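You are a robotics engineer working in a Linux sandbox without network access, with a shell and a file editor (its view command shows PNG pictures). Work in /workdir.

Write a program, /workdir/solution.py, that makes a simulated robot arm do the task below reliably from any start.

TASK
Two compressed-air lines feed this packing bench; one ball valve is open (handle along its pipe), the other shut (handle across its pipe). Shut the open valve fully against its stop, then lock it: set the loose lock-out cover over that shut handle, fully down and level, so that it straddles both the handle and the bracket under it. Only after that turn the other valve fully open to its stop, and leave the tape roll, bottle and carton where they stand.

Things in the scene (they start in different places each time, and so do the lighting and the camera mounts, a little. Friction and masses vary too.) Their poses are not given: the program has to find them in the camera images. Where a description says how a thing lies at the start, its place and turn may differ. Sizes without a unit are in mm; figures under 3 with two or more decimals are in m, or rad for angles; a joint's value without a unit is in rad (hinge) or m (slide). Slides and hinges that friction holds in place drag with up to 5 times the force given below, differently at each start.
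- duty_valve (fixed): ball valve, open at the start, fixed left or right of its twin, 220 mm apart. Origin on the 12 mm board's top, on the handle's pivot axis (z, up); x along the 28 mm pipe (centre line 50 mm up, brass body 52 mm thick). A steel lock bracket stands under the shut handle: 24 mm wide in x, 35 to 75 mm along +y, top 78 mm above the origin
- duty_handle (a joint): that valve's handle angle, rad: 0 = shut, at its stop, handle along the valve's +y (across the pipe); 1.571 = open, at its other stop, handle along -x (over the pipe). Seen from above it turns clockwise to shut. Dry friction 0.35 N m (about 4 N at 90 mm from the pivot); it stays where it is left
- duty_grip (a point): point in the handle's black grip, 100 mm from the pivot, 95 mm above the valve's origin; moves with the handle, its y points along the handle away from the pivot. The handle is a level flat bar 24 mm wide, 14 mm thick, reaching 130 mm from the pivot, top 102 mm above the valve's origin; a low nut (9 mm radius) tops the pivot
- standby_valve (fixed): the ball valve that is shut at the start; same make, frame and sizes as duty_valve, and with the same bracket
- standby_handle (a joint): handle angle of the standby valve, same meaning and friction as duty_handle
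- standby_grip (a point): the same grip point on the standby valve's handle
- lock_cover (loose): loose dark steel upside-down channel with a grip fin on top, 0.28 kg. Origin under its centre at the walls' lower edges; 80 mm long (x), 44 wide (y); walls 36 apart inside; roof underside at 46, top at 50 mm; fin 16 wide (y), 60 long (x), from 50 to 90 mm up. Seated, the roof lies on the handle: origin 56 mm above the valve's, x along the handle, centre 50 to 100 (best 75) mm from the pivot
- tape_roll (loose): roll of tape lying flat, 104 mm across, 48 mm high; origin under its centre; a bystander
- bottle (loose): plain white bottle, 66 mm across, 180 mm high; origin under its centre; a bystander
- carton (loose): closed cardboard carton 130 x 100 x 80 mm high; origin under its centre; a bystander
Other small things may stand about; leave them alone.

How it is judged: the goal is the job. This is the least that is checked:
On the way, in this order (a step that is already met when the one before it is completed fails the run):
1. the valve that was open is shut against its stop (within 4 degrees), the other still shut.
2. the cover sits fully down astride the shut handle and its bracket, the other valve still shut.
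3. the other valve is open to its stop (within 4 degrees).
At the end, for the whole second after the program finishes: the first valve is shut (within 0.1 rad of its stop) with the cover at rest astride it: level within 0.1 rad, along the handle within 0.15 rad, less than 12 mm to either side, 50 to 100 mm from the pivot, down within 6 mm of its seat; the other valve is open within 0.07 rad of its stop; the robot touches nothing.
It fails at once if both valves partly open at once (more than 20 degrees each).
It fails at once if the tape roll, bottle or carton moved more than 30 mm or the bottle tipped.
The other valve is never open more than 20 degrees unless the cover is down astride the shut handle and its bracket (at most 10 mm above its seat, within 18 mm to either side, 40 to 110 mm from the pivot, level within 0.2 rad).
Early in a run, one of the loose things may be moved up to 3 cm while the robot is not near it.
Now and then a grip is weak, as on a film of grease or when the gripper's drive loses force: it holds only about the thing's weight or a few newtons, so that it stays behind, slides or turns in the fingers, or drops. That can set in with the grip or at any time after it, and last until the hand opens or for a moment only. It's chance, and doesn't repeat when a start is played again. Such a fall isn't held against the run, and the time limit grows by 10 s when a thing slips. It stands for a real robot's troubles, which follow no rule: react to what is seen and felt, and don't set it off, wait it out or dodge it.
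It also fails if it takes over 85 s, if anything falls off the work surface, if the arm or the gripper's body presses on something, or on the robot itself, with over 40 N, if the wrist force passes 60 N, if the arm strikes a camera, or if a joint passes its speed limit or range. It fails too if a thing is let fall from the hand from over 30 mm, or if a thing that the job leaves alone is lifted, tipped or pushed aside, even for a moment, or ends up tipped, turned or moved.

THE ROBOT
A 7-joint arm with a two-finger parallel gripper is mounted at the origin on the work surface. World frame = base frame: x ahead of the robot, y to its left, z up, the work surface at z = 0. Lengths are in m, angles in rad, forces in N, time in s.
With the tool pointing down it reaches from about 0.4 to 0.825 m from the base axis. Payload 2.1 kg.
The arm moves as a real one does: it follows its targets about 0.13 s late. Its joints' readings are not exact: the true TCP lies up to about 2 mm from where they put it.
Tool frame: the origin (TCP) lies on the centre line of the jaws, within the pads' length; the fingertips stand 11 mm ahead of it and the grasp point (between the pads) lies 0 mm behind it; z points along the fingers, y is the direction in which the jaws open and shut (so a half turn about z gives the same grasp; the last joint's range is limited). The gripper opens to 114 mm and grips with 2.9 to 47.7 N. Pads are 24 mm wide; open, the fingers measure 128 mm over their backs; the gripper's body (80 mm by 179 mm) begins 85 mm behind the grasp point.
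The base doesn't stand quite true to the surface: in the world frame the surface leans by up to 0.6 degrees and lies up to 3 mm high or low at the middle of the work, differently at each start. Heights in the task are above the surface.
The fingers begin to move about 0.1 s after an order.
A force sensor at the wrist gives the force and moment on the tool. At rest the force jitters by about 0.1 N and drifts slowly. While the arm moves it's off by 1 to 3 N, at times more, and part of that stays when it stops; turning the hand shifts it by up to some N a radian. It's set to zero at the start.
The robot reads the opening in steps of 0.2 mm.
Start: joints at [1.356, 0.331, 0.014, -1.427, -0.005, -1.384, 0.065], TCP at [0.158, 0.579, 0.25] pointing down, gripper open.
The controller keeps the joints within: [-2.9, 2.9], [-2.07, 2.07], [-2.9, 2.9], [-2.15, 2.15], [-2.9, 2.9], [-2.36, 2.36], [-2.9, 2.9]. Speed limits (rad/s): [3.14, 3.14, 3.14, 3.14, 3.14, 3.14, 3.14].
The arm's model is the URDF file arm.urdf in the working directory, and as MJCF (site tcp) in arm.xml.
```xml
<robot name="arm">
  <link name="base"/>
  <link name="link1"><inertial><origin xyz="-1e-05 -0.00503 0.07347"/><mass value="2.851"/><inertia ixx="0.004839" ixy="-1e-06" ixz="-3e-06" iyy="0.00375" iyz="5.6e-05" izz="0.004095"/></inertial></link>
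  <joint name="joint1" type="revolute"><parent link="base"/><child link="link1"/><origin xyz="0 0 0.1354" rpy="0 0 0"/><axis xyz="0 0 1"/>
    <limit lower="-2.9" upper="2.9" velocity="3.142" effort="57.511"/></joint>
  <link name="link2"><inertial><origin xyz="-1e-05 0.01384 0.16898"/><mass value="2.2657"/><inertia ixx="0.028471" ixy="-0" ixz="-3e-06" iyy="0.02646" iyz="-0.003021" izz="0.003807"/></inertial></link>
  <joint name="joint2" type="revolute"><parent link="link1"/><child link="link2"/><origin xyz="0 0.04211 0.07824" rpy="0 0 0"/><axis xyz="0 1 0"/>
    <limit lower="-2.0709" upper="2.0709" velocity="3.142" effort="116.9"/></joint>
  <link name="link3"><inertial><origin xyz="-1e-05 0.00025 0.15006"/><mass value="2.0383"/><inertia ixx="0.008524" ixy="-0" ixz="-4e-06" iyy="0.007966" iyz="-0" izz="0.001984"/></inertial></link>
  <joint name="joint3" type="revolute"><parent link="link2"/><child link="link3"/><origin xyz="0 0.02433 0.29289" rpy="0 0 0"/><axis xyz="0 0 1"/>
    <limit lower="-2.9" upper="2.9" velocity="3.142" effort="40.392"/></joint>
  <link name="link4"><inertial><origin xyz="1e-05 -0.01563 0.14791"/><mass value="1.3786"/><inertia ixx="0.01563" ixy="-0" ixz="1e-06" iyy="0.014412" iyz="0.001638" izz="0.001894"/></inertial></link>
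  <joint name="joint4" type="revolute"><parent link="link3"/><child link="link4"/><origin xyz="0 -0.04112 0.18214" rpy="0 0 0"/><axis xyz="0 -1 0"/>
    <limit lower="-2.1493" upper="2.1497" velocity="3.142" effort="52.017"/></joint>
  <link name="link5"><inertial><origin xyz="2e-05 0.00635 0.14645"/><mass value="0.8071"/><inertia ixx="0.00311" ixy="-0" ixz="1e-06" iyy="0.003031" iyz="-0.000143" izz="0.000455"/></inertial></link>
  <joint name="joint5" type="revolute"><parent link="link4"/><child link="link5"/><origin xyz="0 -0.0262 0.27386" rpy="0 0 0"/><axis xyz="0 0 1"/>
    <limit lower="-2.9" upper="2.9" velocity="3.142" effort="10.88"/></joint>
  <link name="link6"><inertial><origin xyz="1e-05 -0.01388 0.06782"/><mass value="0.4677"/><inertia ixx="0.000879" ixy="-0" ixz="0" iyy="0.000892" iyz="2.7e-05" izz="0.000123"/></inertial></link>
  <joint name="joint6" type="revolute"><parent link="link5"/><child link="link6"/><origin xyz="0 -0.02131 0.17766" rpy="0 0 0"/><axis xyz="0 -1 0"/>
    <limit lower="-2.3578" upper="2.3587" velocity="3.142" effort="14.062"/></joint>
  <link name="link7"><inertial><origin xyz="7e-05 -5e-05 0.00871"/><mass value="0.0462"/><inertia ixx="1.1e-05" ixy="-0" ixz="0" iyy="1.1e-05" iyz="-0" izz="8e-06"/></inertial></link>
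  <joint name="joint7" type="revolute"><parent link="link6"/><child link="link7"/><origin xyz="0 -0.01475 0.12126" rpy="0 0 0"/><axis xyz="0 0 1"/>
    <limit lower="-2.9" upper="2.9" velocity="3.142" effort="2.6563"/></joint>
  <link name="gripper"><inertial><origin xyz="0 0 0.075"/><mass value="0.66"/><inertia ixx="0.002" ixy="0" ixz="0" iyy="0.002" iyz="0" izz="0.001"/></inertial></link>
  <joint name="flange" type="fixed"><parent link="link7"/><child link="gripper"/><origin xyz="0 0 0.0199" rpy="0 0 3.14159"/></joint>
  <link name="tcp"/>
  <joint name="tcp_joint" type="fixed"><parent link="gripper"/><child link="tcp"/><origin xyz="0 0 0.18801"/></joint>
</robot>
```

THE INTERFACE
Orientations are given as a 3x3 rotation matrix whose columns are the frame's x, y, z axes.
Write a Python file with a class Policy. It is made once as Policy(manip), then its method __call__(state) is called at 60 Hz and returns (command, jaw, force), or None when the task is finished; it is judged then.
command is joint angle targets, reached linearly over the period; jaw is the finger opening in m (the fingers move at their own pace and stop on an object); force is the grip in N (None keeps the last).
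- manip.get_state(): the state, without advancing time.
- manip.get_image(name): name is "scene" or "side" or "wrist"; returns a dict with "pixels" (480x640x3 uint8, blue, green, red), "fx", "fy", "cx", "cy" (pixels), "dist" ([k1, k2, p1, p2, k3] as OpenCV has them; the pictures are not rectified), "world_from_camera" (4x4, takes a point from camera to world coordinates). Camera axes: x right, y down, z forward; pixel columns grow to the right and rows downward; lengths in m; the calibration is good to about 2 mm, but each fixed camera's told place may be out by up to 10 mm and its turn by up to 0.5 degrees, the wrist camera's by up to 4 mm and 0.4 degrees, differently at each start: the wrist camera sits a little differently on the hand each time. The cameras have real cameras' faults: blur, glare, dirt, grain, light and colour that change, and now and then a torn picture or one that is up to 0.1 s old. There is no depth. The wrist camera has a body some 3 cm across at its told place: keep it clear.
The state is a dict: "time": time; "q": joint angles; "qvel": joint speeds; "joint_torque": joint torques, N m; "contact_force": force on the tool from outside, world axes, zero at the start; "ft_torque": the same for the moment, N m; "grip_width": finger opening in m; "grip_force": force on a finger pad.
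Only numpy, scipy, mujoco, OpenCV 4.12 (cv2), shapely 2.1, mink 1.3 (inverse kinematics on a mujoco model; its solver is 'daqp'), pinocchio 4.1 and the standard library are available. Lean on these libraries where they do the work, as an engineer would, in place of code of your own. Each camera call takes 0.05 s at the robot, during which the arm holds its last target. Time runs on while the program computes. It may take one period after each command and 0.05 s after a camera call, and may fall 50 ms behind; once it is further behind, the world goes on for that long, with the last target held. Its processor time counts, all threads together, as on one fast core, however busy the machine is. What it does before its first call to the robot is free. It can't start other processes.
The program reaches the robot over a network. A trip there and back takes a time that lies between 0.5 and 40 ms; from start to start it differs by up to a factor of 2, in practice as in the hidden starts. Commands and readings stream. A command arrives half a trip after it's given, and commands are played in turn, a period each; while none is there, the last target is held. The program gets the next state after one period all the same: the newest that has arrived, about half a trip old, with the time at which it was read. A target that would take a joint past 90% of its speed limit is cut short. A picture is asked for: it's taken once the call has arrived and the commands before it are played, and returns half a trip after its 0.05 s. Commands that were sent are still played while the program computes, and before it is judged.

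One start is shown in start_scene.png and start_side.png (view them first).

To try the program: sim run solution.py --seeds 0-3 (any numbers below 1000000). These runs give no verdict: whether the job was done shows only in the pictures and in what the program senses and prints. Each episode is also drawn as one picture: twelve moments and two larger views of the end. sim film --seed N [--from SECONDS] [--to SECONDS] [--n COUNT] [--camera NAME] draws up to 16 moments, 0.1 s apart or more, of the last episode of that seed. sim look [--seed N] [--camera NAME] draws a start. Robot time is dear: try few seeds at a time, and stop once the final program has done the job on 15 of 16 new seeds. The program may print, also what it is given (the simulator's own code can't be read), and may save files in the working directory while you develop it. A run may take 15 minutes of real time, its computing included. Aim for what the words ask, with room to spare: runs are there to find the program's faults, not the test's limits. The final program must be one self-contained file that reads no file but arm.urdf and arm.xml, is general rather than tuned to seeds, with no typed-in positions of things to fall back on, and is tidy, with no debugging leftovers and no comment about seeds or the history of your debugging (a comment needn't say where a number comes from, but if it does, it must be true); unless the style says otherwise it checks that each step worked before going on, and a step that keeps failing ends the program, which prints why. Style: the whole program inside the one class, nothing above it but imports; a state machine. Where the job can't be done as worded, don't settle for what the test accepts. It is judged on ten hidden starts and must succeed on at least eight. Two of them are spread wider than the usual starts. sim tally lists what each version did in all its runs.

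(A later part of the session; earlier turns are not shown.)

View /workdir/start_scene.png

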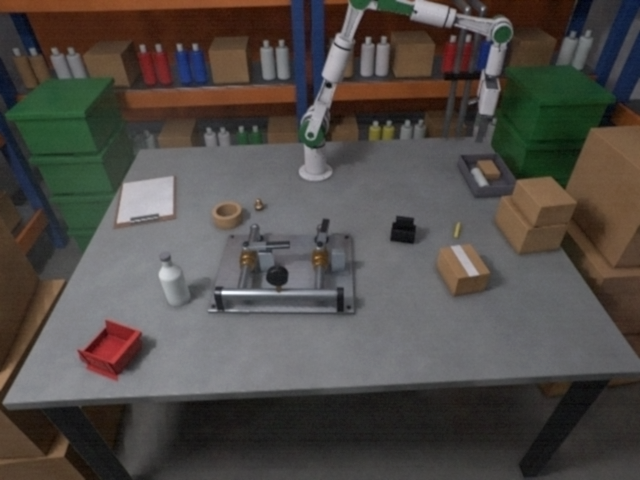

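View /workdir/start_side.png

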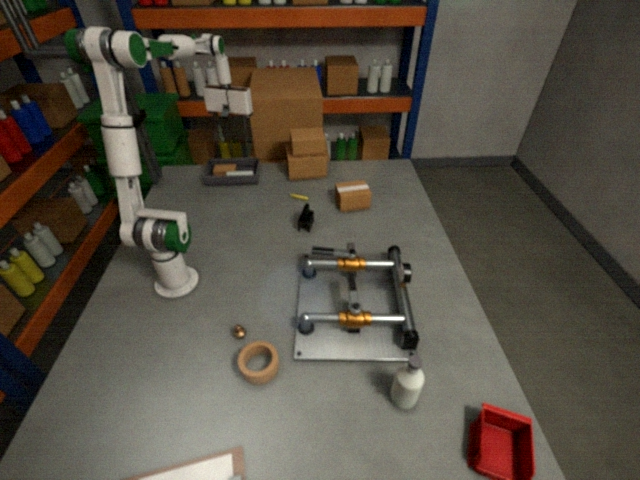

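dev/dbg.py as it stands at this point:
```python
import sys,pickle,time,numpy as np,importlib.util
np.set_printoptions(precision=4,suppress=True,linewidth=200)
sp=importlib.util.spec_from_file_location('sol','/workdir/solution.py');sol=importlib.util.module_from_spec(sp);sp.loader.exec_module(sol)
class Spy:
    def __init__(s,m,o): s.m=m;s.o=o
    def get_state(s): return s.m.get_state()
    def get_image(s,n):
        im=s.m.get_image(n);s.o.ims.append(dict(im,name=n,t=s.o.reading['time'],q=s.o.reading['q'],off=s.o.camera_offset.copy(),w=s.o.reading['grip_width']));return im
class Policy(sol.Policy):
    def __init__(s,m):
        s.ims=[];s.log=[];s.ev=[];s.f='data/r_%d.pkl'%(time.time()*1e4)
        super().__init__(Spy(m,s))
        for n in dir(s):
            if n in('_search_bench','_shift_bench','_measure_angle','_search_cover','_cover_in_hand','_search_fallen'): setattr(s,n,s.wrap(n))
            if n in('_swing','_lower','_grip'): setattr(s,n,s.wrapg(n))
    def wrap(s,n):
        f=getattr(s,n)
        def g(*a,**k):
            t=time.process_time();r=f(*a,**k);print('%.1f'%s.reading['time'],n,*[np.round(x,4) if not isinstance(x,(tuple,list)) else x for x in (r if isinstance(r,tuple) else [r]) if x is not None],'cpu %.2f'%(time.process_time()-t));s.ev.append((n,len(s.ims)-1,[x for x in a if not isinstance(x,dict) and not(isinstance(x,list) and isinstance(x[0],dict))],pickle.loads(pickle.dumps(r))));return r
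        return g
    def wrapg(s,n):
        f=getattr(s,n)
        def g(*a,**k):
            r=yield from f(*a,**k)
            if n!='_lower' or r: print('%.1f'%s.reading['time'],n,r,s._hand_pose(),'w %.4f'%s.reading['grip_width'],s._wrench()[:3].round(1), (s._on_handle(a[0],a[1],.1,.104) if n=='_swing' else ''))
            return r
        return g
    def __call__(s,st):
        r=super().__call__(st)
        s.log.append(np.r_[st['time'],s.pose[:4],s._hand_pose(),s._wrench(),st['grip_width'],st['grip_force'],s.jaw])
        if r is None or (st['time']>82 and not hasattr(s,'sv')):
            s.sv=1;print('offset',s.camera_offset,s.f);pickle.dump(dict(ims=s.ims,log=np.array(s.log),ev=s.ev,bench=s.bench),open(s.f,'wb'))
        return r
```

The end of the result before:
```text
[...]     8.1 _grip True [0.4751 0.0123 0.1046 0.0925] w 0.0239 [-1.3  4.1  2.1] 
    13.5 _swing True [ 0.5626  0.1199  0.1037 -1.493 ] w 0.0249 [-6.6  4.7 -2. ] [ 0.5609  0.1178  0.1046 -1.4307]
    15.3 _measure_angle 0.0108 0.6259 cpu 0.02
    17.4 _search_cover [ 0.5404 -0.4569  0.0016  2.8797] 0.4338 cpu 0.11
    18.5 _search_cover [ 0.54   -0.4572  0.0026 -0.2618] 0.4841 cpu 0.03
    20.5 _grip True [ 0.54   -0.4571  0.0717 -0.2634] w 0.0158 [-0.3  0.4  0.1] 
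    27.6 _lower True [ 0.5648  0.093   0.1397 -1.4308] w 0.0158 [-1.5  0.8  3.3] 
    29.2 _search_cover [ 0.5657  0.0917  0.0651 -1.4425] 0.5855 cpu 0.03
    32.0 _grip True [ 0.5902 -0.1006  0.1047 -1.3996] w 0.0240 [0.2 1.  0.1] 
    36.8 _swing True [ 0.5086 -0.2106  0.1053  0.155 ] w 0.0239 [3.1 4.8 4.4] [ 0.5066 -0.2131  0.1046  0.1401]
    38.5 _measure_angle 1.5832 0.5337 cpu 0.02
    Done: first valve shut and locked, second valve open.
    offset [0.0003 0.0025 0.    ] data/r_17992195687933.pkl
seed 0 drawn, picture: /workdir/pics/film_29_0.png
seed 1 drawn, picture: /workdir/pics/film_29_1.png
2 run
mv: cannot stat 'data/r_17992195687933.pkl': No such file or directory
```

View /workdir/pics/film_29_0.png

```bash
cd /workdir; sed -i "s|s.f='data/r_%d.pkl'%(time.time()\*1e4)|s.f='data/r_%s.pkl'%__import__('os').urandom(6).hex()|" dev/dbg.py
cat > dev/tr.py <<'E'
import pickle,sys,numpy as np
np.set_printoptions(precision=2,suppress=True,linewidth=200)
D=pickle.load(open(f'data/run_{sys.argv[1]}.pkl','rb'));L=D['log'];a,b,k=map(float,sys.argv[2:5])
for r in L[(L[:,0]>a)&(L[:,0]<b)][::int(k)]:
    c,s=np.cos(r[4]),np.sin(r[4]);R=np.array([[c,s,0],[-s,c,0],[0,0,1]])
    print('%.2f'%r[0],'z %.1f yaw %.3f'%(r[7]*1e3,r[4]),'err',R@(r[1:4]-r[5:8])*1e3,'%.3f'%(r[4]-r[8]),'F',R@r[9:12],'M',R@r[12:15],'w %.1f gf %.1f'%(r[15]*1e3,r[16]))
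E
python3 dev/tr.py 0 7.2 14 8;  python3 dev/tr.py 0 20.5 28.5 10
```

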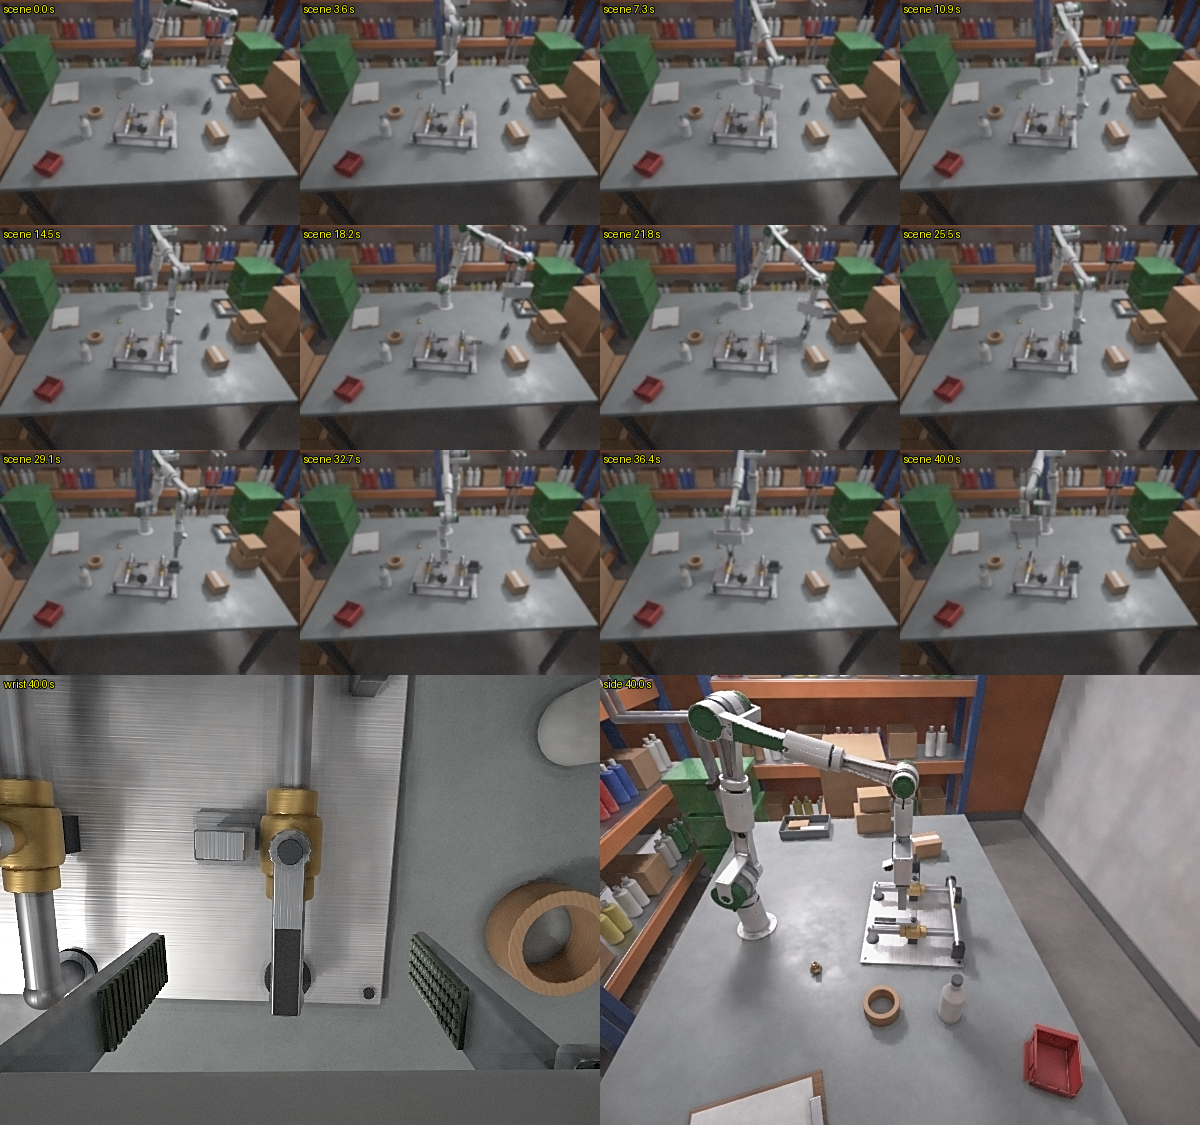

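```text
7.21 z 123.1 yaw 0.094 err [-0.08 -0.19 -8.5 ] -0.000 F [-0.82  0.07 -0.41] M [-0.01 -0.01  0.  ] w 50.0 gf 0.0
7.34 z 115.0 yaw 0.094 err [-0.04 -0.1  -8.42] -0.000 F [-1.01  0.01  0.15] M [-0.01 -0.01  0.  ] w 50.0 gf 0.0
7.47 z 107.2 yaw 0.094 err [ 0.11 -0.09 -2.63] 0.000 F [-0.28  0.08  0.46] M [-0.01 -0.01  0.01] w 50.0 gf 0.0
7.61 z 104.8 yaw 0.094 err [ 0.08 -0.08 -0.18] 0.000 F [-0.43  0.24 -0.11] M [-0.01 -0.   -0.  ] w 50.0 gf 0.0
7.74 z 104.7 yaw 0.094 err [-0.1  -0.07 -0.09] 0.000 F [-0.21  0.05  0.27] M [-0.01 -0.01 -0.  ] w 47.7 gf 0.0
7.88 z 104.7 yaw 0.094 err [-0.09 -0.08 -0.07] -0.000 F [-0.17  0.11  0.07] M [-0.01 -0.01 -0.  ] w 32.1 gf 0.0
8.01 z 104.6 yaw 0.094 err [-0.08 -2.91  0.03] 0.001 F [-0.86  3.43  2.19] M [ 0.62  0.12 -0.15] w 23.9 gf 30.0
8.14 z 104.6 yaw 0.091 err [-0.08 -2.64  0.03] -0.001 F [-0.69  3.37  2.13] M [ 0.64  0.1  -0.17] w 23.9 gf 30.0
8.28 z 104.6 yaw 0.076 err [-0.04 -1.07  0.03] -0.017 F [-1.09  3.55  1.73] M [ 0.76  0.12 -0.08] w 23.9 gf 30.0
8.41 z 104.6 yaw 0.046 err [-0.06  1.86  0.02] -0.044 F [-0.72  2.04  1.65] M [0.83 0.1  0.31] w 23.9 gf 30.0
8.54 z 104.6 yaw 0.004 err [-0.1   5.35 -0.05] -0.067 F [-1.95  1.31  1.81] M [0.47 0.12 1.1 ] w 24.0 gf 30.3
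8.68 z 104.6 yaw -0.051 err [-0.13  6.63 -0.04] -0.080 F [-2.38  0.57  1.9 ] M [0.4  0.21 1.1 ] w 24.0 gf 30.3
8.81 z 104.6 yaw -0.117 err [-0.14  7.88 -0.03] -0.093 F [-0.96  0.55  2.51] M [0.36 0.12 1.13] w 24.0 gf 30.3
8.94 z 104.6 yaw -0.193 err [-0.15  9.12  0.08] -0.105 F [-1.95  1.19  4.69] M [0.37 0.07 1.16] w 24.0 gf 30.3
9.07 z 104.6 yaw -0.277 err [-0.14 10.07  0.16] -0.115 F [-1.98  0.8   5.27] M [0.31 0.19 1.16] w 24.0 gf 30.3
9.21 z 104.5 yaw -0.369 err [-0.09 10.83  0.27] -0.123 F [-1.86  1.32  6.4 ] M [0.25 0.25 1.18] w 24.0 gf 30.3
9.34 z 104.5 yaw -0.465 err [-0.01 11.42  0.39] -0.130 F [-2.66  0.39  5.22] M [0.2  0.31 1.18] w 24.0 gf 30.4
9.47 z 104.5 yaw -0.566 err [ 0.08 11.85  0.48] -0.134 F [-3.44  0.8   4.69] M [0.17 0.39 1.2 ] w 24.0 gf 30.4
9.61 z 104.4 yaw -0.667 err [ 0.2  12.07  0.6 ] -0.136 F [-4.27  0.97  4.96] M [0.14 0.47 1.2 ] w 24.0 gf 30.4
9.74 z 104.4 yaw -0.769 err [ 0.37 12.08  0.72] -0.137 F [-3.43  1.21  5.1 ] M [0.11 0.53 1.2 ] w 24.0 gf 30.4
9.88 z 104.3 yaw -0.868 err [ 0.55 11.89  0.85] -0.135 F [-4.06  0.96  4.89] M [0.09 0.6  1.2 ] w 24.0 gf 30.4
10.01 z 104.3 yaw -0.963 err [ 0.72 11.5   0.94] -0.131 F [-4.81  1.13  3.9 ] M [0.05 0.63 1.2 ] w 24.0 gf 30.4
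10.14 z 104.2 yaw -1.052 err [ 0.89 11.01  1.05] -0.124 F [-3.79  0.84  4.09] M [0.02 0.67 1.16] w 24.0 gf 30.4
10.28 z 104.1 yaw -1.134 err [ 1.08 10.23  1.16] -0.116 F [-3.88  0.19  3.63] M [-0.    0.7   1.15] w 24.0 gf 30.4
10.41 z 104.1 yaw -1.206 err [1.28 9.3  1.24] -0.106 F [-4.75  0.21  2.38] M [-0.02  0.68  1.13] w 24.0 gf 30.4
10.54 z 104.0 yaw -1.268 err [1.46 8.21 1.31] -0.095 F [-4.8  -0.27  1.49] M [-0.02  0.68  1.11] w 24.0 gf 30.3
10.68 z 103.9 yaw -1.318 err [1.6  6.97 1.36] -0.083 F [-4.99 -0.62  2.17] M [-0.06  0.67  1.09] w 24.0 gf 30.3
10.81 z 103.9 yaw -1.356 err [1.7  5.58 1.4 ] -0.069 F [-6.04 -0.49  1.77] M [-0.09  0.67  1.08] w 24.0 gf 30.3
10.94 z 103.9 yaw -1.380 err [1.79 3.64 1.43] -0.049 F [-5.57  0.41  1.66] M [-0.15  0.62  1.09] w 24.0 gf 30.3
11.07 z 103.9 yaw -1.390 err [1.86 1.52 1.43] -0.028 F [-4.29 -0.12 -0.11] M [-0.16  0.46  1.11] w 24.0 gf 30.3
11.21 z 103.9 yaw -1.395 err [1.85 0.62 1.41] -0.017 F [-4.03  0.71 -2.58] M [0.04 0.49 1.15] w 24.0 gf 30.4
11.34 z 103.9 yaw -1.401 err [1.8  0.55 1.32] -0.015 F [-5.11  1.66 -5.18] M [0.27 0.59 1.23] w 24.0 gf 30.5
11.47 z 104.0 yaw -1.408 err [1.73 0.52 1.21] -0.014 F [-5.06  2.3  -6.91] M [0.41 0.67 1.28] w 24.0 gf 30.6
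11.61 z 103.9 yaw -1.415 err [1.67 0.47 1.1 ] -0.013 F [-5.47  1.82 -6.52] M [0.39 0.69 1.28] w 24.0 gf 30.5
11.74 z 103.9 yaw -1.421 err [1.62 0.44 1.02] -0.013 F [-5.13  2.2  -6.14] M [0.38 0.69 1.26] w 24.0 gf 30.5
11.88 z 103.9 yaw -1.428 err [1.56 0.41 0.94] -0.013 F [-5.21  1.68 -5.73] M [0.36 0.67 1.26] w 24.0 gf 30.5
12.01 z 103.9 yaw -1.435 err [1.52 0.39 0.86] -0.013 F [-4.7   2.24 -5.73] M [0.35 0.65 1.25] w 24.0 gf 30.5
12.14 z 103.9 yaw -1.441 err [1.46 0.37 0.8 ] -0.012 F [-5.36  1.87 -5.61] M [0.32 0.65 1.24] w 24.0 gf 30.5
12.28 z 103.9 yaw -1.448 err [1.39 0.35 0.73] -0.012 F [-5.28  1.76 -5.35] M [0.3  0.63 1.24] w 24.0 gf 30.5
12.41 z 103.9 yaw -1.455 err [1.31 0.54 0.67] -0.012 F [-4.52  0.97 -4.77] M [0.28 0.66 1.26] w 24.0 gf 30.6
12.54 z 103.9 yaw -1.461 err [1.16 1.2  0.61] -0.010 F [-5.46 -0.02 -4.71] M [0.21 0.7  1.25] w 24.2 gf 30.8
12.68 z 103.9 yaw -1.468 err [1.01 1.87 0.57] -0.011 F [-5.5  -1.11 -4.18] M [0.01 0.64 1.3 ] w 24.3 gf 31.0
12.81 z 103.9 yaw -1.475 err [0.87 2.54 0.53] -0.012 F [-5.62 -2.02 -4.77] M [-0.05  0.68  1.34] w 24.3 gf 31.2
12.94 z 103.8 yaw -1.481 err [0.65 3.21 0.48] -0.010 F [-5.29 -1.48 -4.85] M [-0.06  0.69  1.23] w 24.5 gf 31.3
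13.07 z 103.8 yaw -1.488 err [0.48 3.87 0.47] -0.010 F [-5.91 -4.09 -3.5 ] M [-0.48  0.74  1.29] w 24.6 gf 31.5
13.21 z 103.8 yaw -1.495 err [0.31 4.53 0.48] -0.011 F [-5.28 -5.26 -2.5 ] M [-0.68  0.68  1.32] w 24.8 gf 31.7
13.34 z 103.8 yaw -1.492 err [0.2  4.21 0.52] -0.002 F [-5.36 -5.92 -2.1 ] M [-0.88  0.68  1.36] w 24.8 gf 31.9
13.47 z 103.7 yaw -1.492 err [0.14 4.2  0.53] 0.001 F [-5.25 -6.2  -2.  ] M [-0.92  0.72  1.28] w 24.9 gf 31.8
13.61 z 103.7 yaw -1.492 err [-0.3   4.13  0.58] 0.023 F [-2.   -4.83 -2.64] M [-0.83  0.26  0.09] w 26.0 gf 3.4
13.74 z 105.7 yaw -1.492 err [-7.71 -2.26 -1.45] 0.032 F [-0.18  0.27  0.6 ] M [ 0.01 -0.03 -0.01] w 40.5 gf 0.0
13.88 z 105.9 yaw -1.492 err [-7.4  -3.02 -1.67] 0.022 F [-0.01  0.1   0.04] M [ 0.01 -0.07 -0.  ] w 49.4 gf 0.0
20.51 z 71.7 yaw -0.262 err [-0.01 -0.12 -0.09] 0.002 F [-0.32  0.37 -0.01] M [ 0.   -0.03  0.  ] w 15.8 gf 40.0
20.68 z 71.7 yaw -0.262 err [-0.02 -0.11  3.44] 0.002 F [-0.37  0.18  0.03] M [-0.   -0.01 -0.  ] w 15.8 gf 40.0
20.84 z 71.9 yaw -0.262 err [ 1.01 -0.5  13.38] 0.001 F [ 0.24 -0.37 -2.4 ] M [-0.03 -0.06  0.01] w 15.8 gf 40.0
21.01 z 82.0 yaw -0.262 err [ 2.12 -0.66  9.56] 0.001 F [-0.47  0.98 -1.57] M [-0.02 -0.01 -0.  ] w 15.8 gf 40.0
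21.18 z 90.0 yaw -0.262 err [0.31 0.17 1.65] 0.001 F [-0.42  0.07 -2.51] M [-0.02 -0.    0.  ] w 15.8 gf 40.0
21.34 z 90.9 yaw -0.262 err [ 1.78 -0.48  9.43] 0.001 F [-1.04  0.33 -2.38] M [0.01 0.06 0.  ] w 15.8 gf 40.0
21.51 z 106.1 yaw -0.262 err [ 1.37 -0.38 38.92] 0.001 F [-1.23 -0.13 -4.93] M [-0.01 -0.   -0.01] w 15.8 gf 40.0
21.68 z 153.4 yaw -0.262 err [ 0.54  0.02 42.52] 0.001 F [-0.22  0.63 -1.88] M [-0.01 -0.01  0.  ] w 15.8 gf 40.0
21.84 z 200.8 yaw -0.262 err [-0.26  0.52 14.17] 0.000 F [ 0.06 -0.38 -0.11] M [-0.01 -0.    0.01] w 15.8 gf 40.0
22.01 z 214.9 yaw -0.275 err [-1.28  6.46  0.07] -0.012 F [-0.41  0.08 -2.79] M [-0.02 -0.01 -0.  ] w 15.8 gf 40.0
22.18 z 216.1 yaw -0.315 err [-6.25 18.27 -1.15] -0.031 F [-0.07 -0.09 -2.82] M [-0.09 -0.09  0.  ] w 15.8 gf 40.0
22.34 z 215.8 yaw -0.379 err [-9.37 26.23 -0.79] -0.053 F [-1.   -1.15 -1.31] M [-0.05 -0.   -0.  ] w 15.8 gf 40.0
22.51 z 216.1 yaw -0.465 err [-16.26  33.04  -1.06] -0.072 F [ 0.05 -1.86 -1.45] M [-0.04  0.    0.  ] w 15.8 gf 40.0
22.68 z 216.3 yaw -0.569 err [-23.32  36.94  -1.3 ] -0.087 F [ 1.14 -0.78 -1.47] M [-0.04 -0.01  0.  ] w 15.8 gf 40.0
22.84 z 216.5 yaw -0.685 err [-30.64  37.67  -1.55] -0.098 F [-1.25  0.46 -1.49] M [-0.04 -0.01  0.  ] w 15.8 gf 40.0
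23.01 z 216.7 yaw -0.809 err [-36.8   35.48  -1.74] -0.105 F [ 0.35  0.77 -0.93] M [-0.03 -0.02  0.01] w 15.8 gf 40.0
23.18 z 216.9 yaw -0.934 err [-40.02  31.77  -1.89] -0.107 F [ 0.87  1.09 -2.19] M [-0.01 -0.01 -0.01] w 15.8 gf 40.0
23.34 z 217.0 yaw -1.055 err [-41.93  25.54  -1.96] -0.101 F [-1.28 -2.21 -1.87] M [-0.02 -0.   -0.01] w 15.8 gf 40.0
23.51 z 217.0 yaw -1.167 err [-39.72  18.2   -2.01] -0.093 F [ 0.47  0.43 -3.2 ] M [-0.01 -0.01 -0.01] w 15.8 gf 40.0
23.68 z 217.0 yaw -1.264 err [-35.77  12.46  -2.  ] -0.079 F [-0.37 -0.79 -1.45] M [-0.  0. -0.] w 15.8 gf 40.0
23.84 z 217.0 yaw -1.342 err [-28.93   9.1   -1.97] -0.063 F [-0.54 -0.91 -2.09] M [-0.01  0.01 -0.01] w 15.8 gf 40.0
24.01 z 217.1 yaw -1.396 err [-20.39   6.67  -2.08] -0.044 F [-2.48  0.28 -2.22] M [-0.02  0.03 -0.01] w 15.8 gf 40.0
24.18 z 217.1 yaw -1.426 err [-10.59   4.3   -2.14] -0.022 F [-1.17 -0.45 -1.06] M [-0.    0.02 -0.01] w 15.8 gf 40.0
24.34 z 216.9 yaw -1.431 err [-1.17  2.07 -1.94] -0.003 F [ 0.09 -0.07 -1.95] M [ 0.01  0.03 -0.01] w 15.8 gf 40.0
24.57 z 215.6 yaw -1.431 err [ 0.06  0.82 -0.62] 0.001 F [-0.71 -0.55 -2.21] M [-0.01 -0.01 -0.01] w 15.8 gf 40.0
24.73 z 215.1 yaw -1.431 err [ 0.09  0.52 -2.15] 0.001 F [-0.96 -0.19 -2.12] M [-0.02 -0.02 -0.01] w 15.8 gf 40.0
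24.90 z 213.7 yaw -1.431 err [ 0.26 -1.96 -7.37] 0.001 F [-0.71  0.06 -2.2 ] M [ 0.01 -0.02 -0.  ] w 15.8 gf 40.0
25.07 z 206.6 yaw -1.431 err [ 0.25 -1.57 -6.93] 0.000 F [-0.48 -0.1  -1.83] M [-0.   -0.02 -0.01] w 15.8 gf 40.0
25.23 z 199.1 yaw -1.431 err [ 0.17 -0.31 -6.1 ] -0.000 F [-0.59 -0.48 -1.69] M [-0.02 -0.02 -0.01] w 15.8 gf 40.0
25.40 z 192.1 yaw -1.431 err [-0.06 -0.1  -5.8 ] 0.000 F [-0.67 -0.59 -1.76] M [-0.02 -0.03 -0.01] w 15.8 gf 40.0
25.57 z 185.4 yaw -1.431 err [-0.25 -0.02 -5.7 ] 0.000 F [-0.85 -0.35 -2.04] M [-0.01 -0.02 -0.01] w 15.8 gf 40.0
25.73 z 178.6 yaw -1.431 err [-0.09 -0.02 -5.65] 0.000 F [-0.14 -0.21 -2.26] M [-0.02 -0.02 -0.01] w 15.8 gf 40.0
25.90 z 172.0 yaw -1.431 err [-0.06 -0.02 -5.63] 0.000 F [-1.1  -0.08 -2.32] M [-0.02 -0.02 -0.02] w 15.8 gf 40.0
26.07 z 165.3 yaw -1.431 err [-0.02 -0.01 -5.62] 0.000 F [-0.39  0.46 -1.77] M [-0.02 -0.01 -0.01] w 15.8 gf 40.0
26.23 z 158.6 yaw -1.431 err [-0.01 -0.02 -5.62] -0.000 F [-0.44  0.05 -2.34] M [-0.01 -0.03 -0.01] w 15.8 gf 40.0
26.40 z 152.0 yaw -1.431 err [-0.01  0.01 -2.38] -0.000 F [-0.54 -0.62 -2.66] M [ 0.   -0.02 -0.01] w 15.8 gf 40.0
26.57 z 149.7 yaw -1.431 err [-0.02  0.01 -1.07] -0.000 F [-0.76 -0.38 -2.3 ] M [-0.01 -0.01 -0.01] w 15.8 gf 40.0
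26.73 z 148.4 yaw -1.431 err [-0.02 -0.09 -1.76] -0.000 F [-0.57 -0.78 -1.77] M [-0.01 -0.02 -0.02] w 15.8 gf 40.0
26.90 z 146.3 yaw -1.431 err [-0.02 -0.02 -1.72] -0.000 F [-0.99 -0.57 -1.54] M [-0.01 -0.02 -0.  ] w 15.8 gf 40.0
27.07 z 144.3 yaw -1.431 err [-0.01 -0.01 -1.69] -0.000 F [-0.88 -0.47 -1.84] M [-0.01 -0.03 -0.01] w 15.8 gf 40.0
27.23 z 142.3 yaw -1.431 err [-0.01 -0.01 -1.69] -0.000 F [-0.68 -0.39 -1.96] M [-0.01 -0.02 -0.01] w 15.8 gf 40.0
27.40 z 140.3 yaw -1.431 err [ 0.01 -0.   -1.68] -0.000 F [-1.   -0.34 -2.08] M [-0.01 -0.02 -0.01] w 15.8 gf 40.0
27.62 z 139.6 yaw -1.431 err [-0.17 -0.71  0.11] 0.000 F [-1.25 -1.75  6.26] M [-0.4  -0.2  -0.06] w 15.8 gf 40.0
27.79 z 139.0 yaw -1.431 err [ 0.18 -1.41  0.65] -0.002 F [-0.99 -0.55  0.15] M [ 0.    0.   -0.01] w 21.3 gf 0.0
27.96 z 138.9 yaw -1.431 err [-0.    0.28  0.72] -0.001 F [-0.92 -0.26 -0.14] M [ 0.01 -0.02 -0.01] w 42.7 gf 0.0
28.12 z 139.0 yaw -1.431 err [-0.    0.32  5.  ] -0.001 F [-0.81 -0.08 -0.11] M [-0.   -0.01 -0.01] w 49.7 gf 0.0
28.29 z 146.2 yaw -1.431 err [-0.27  3.01 35.72] -0.000 F [-0.02 -0.17 -1.18] M [-0.   -0.01 -0.01] w 50.0 gf 0.0
28.46 z 184.8 yaw -1.431 err [-0.24  1.61 29.1 ] -0.000 F [-0.68  0.16  0.56] M [-0.   -0.02 -0.01] w 50.0 gf 0.0
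```

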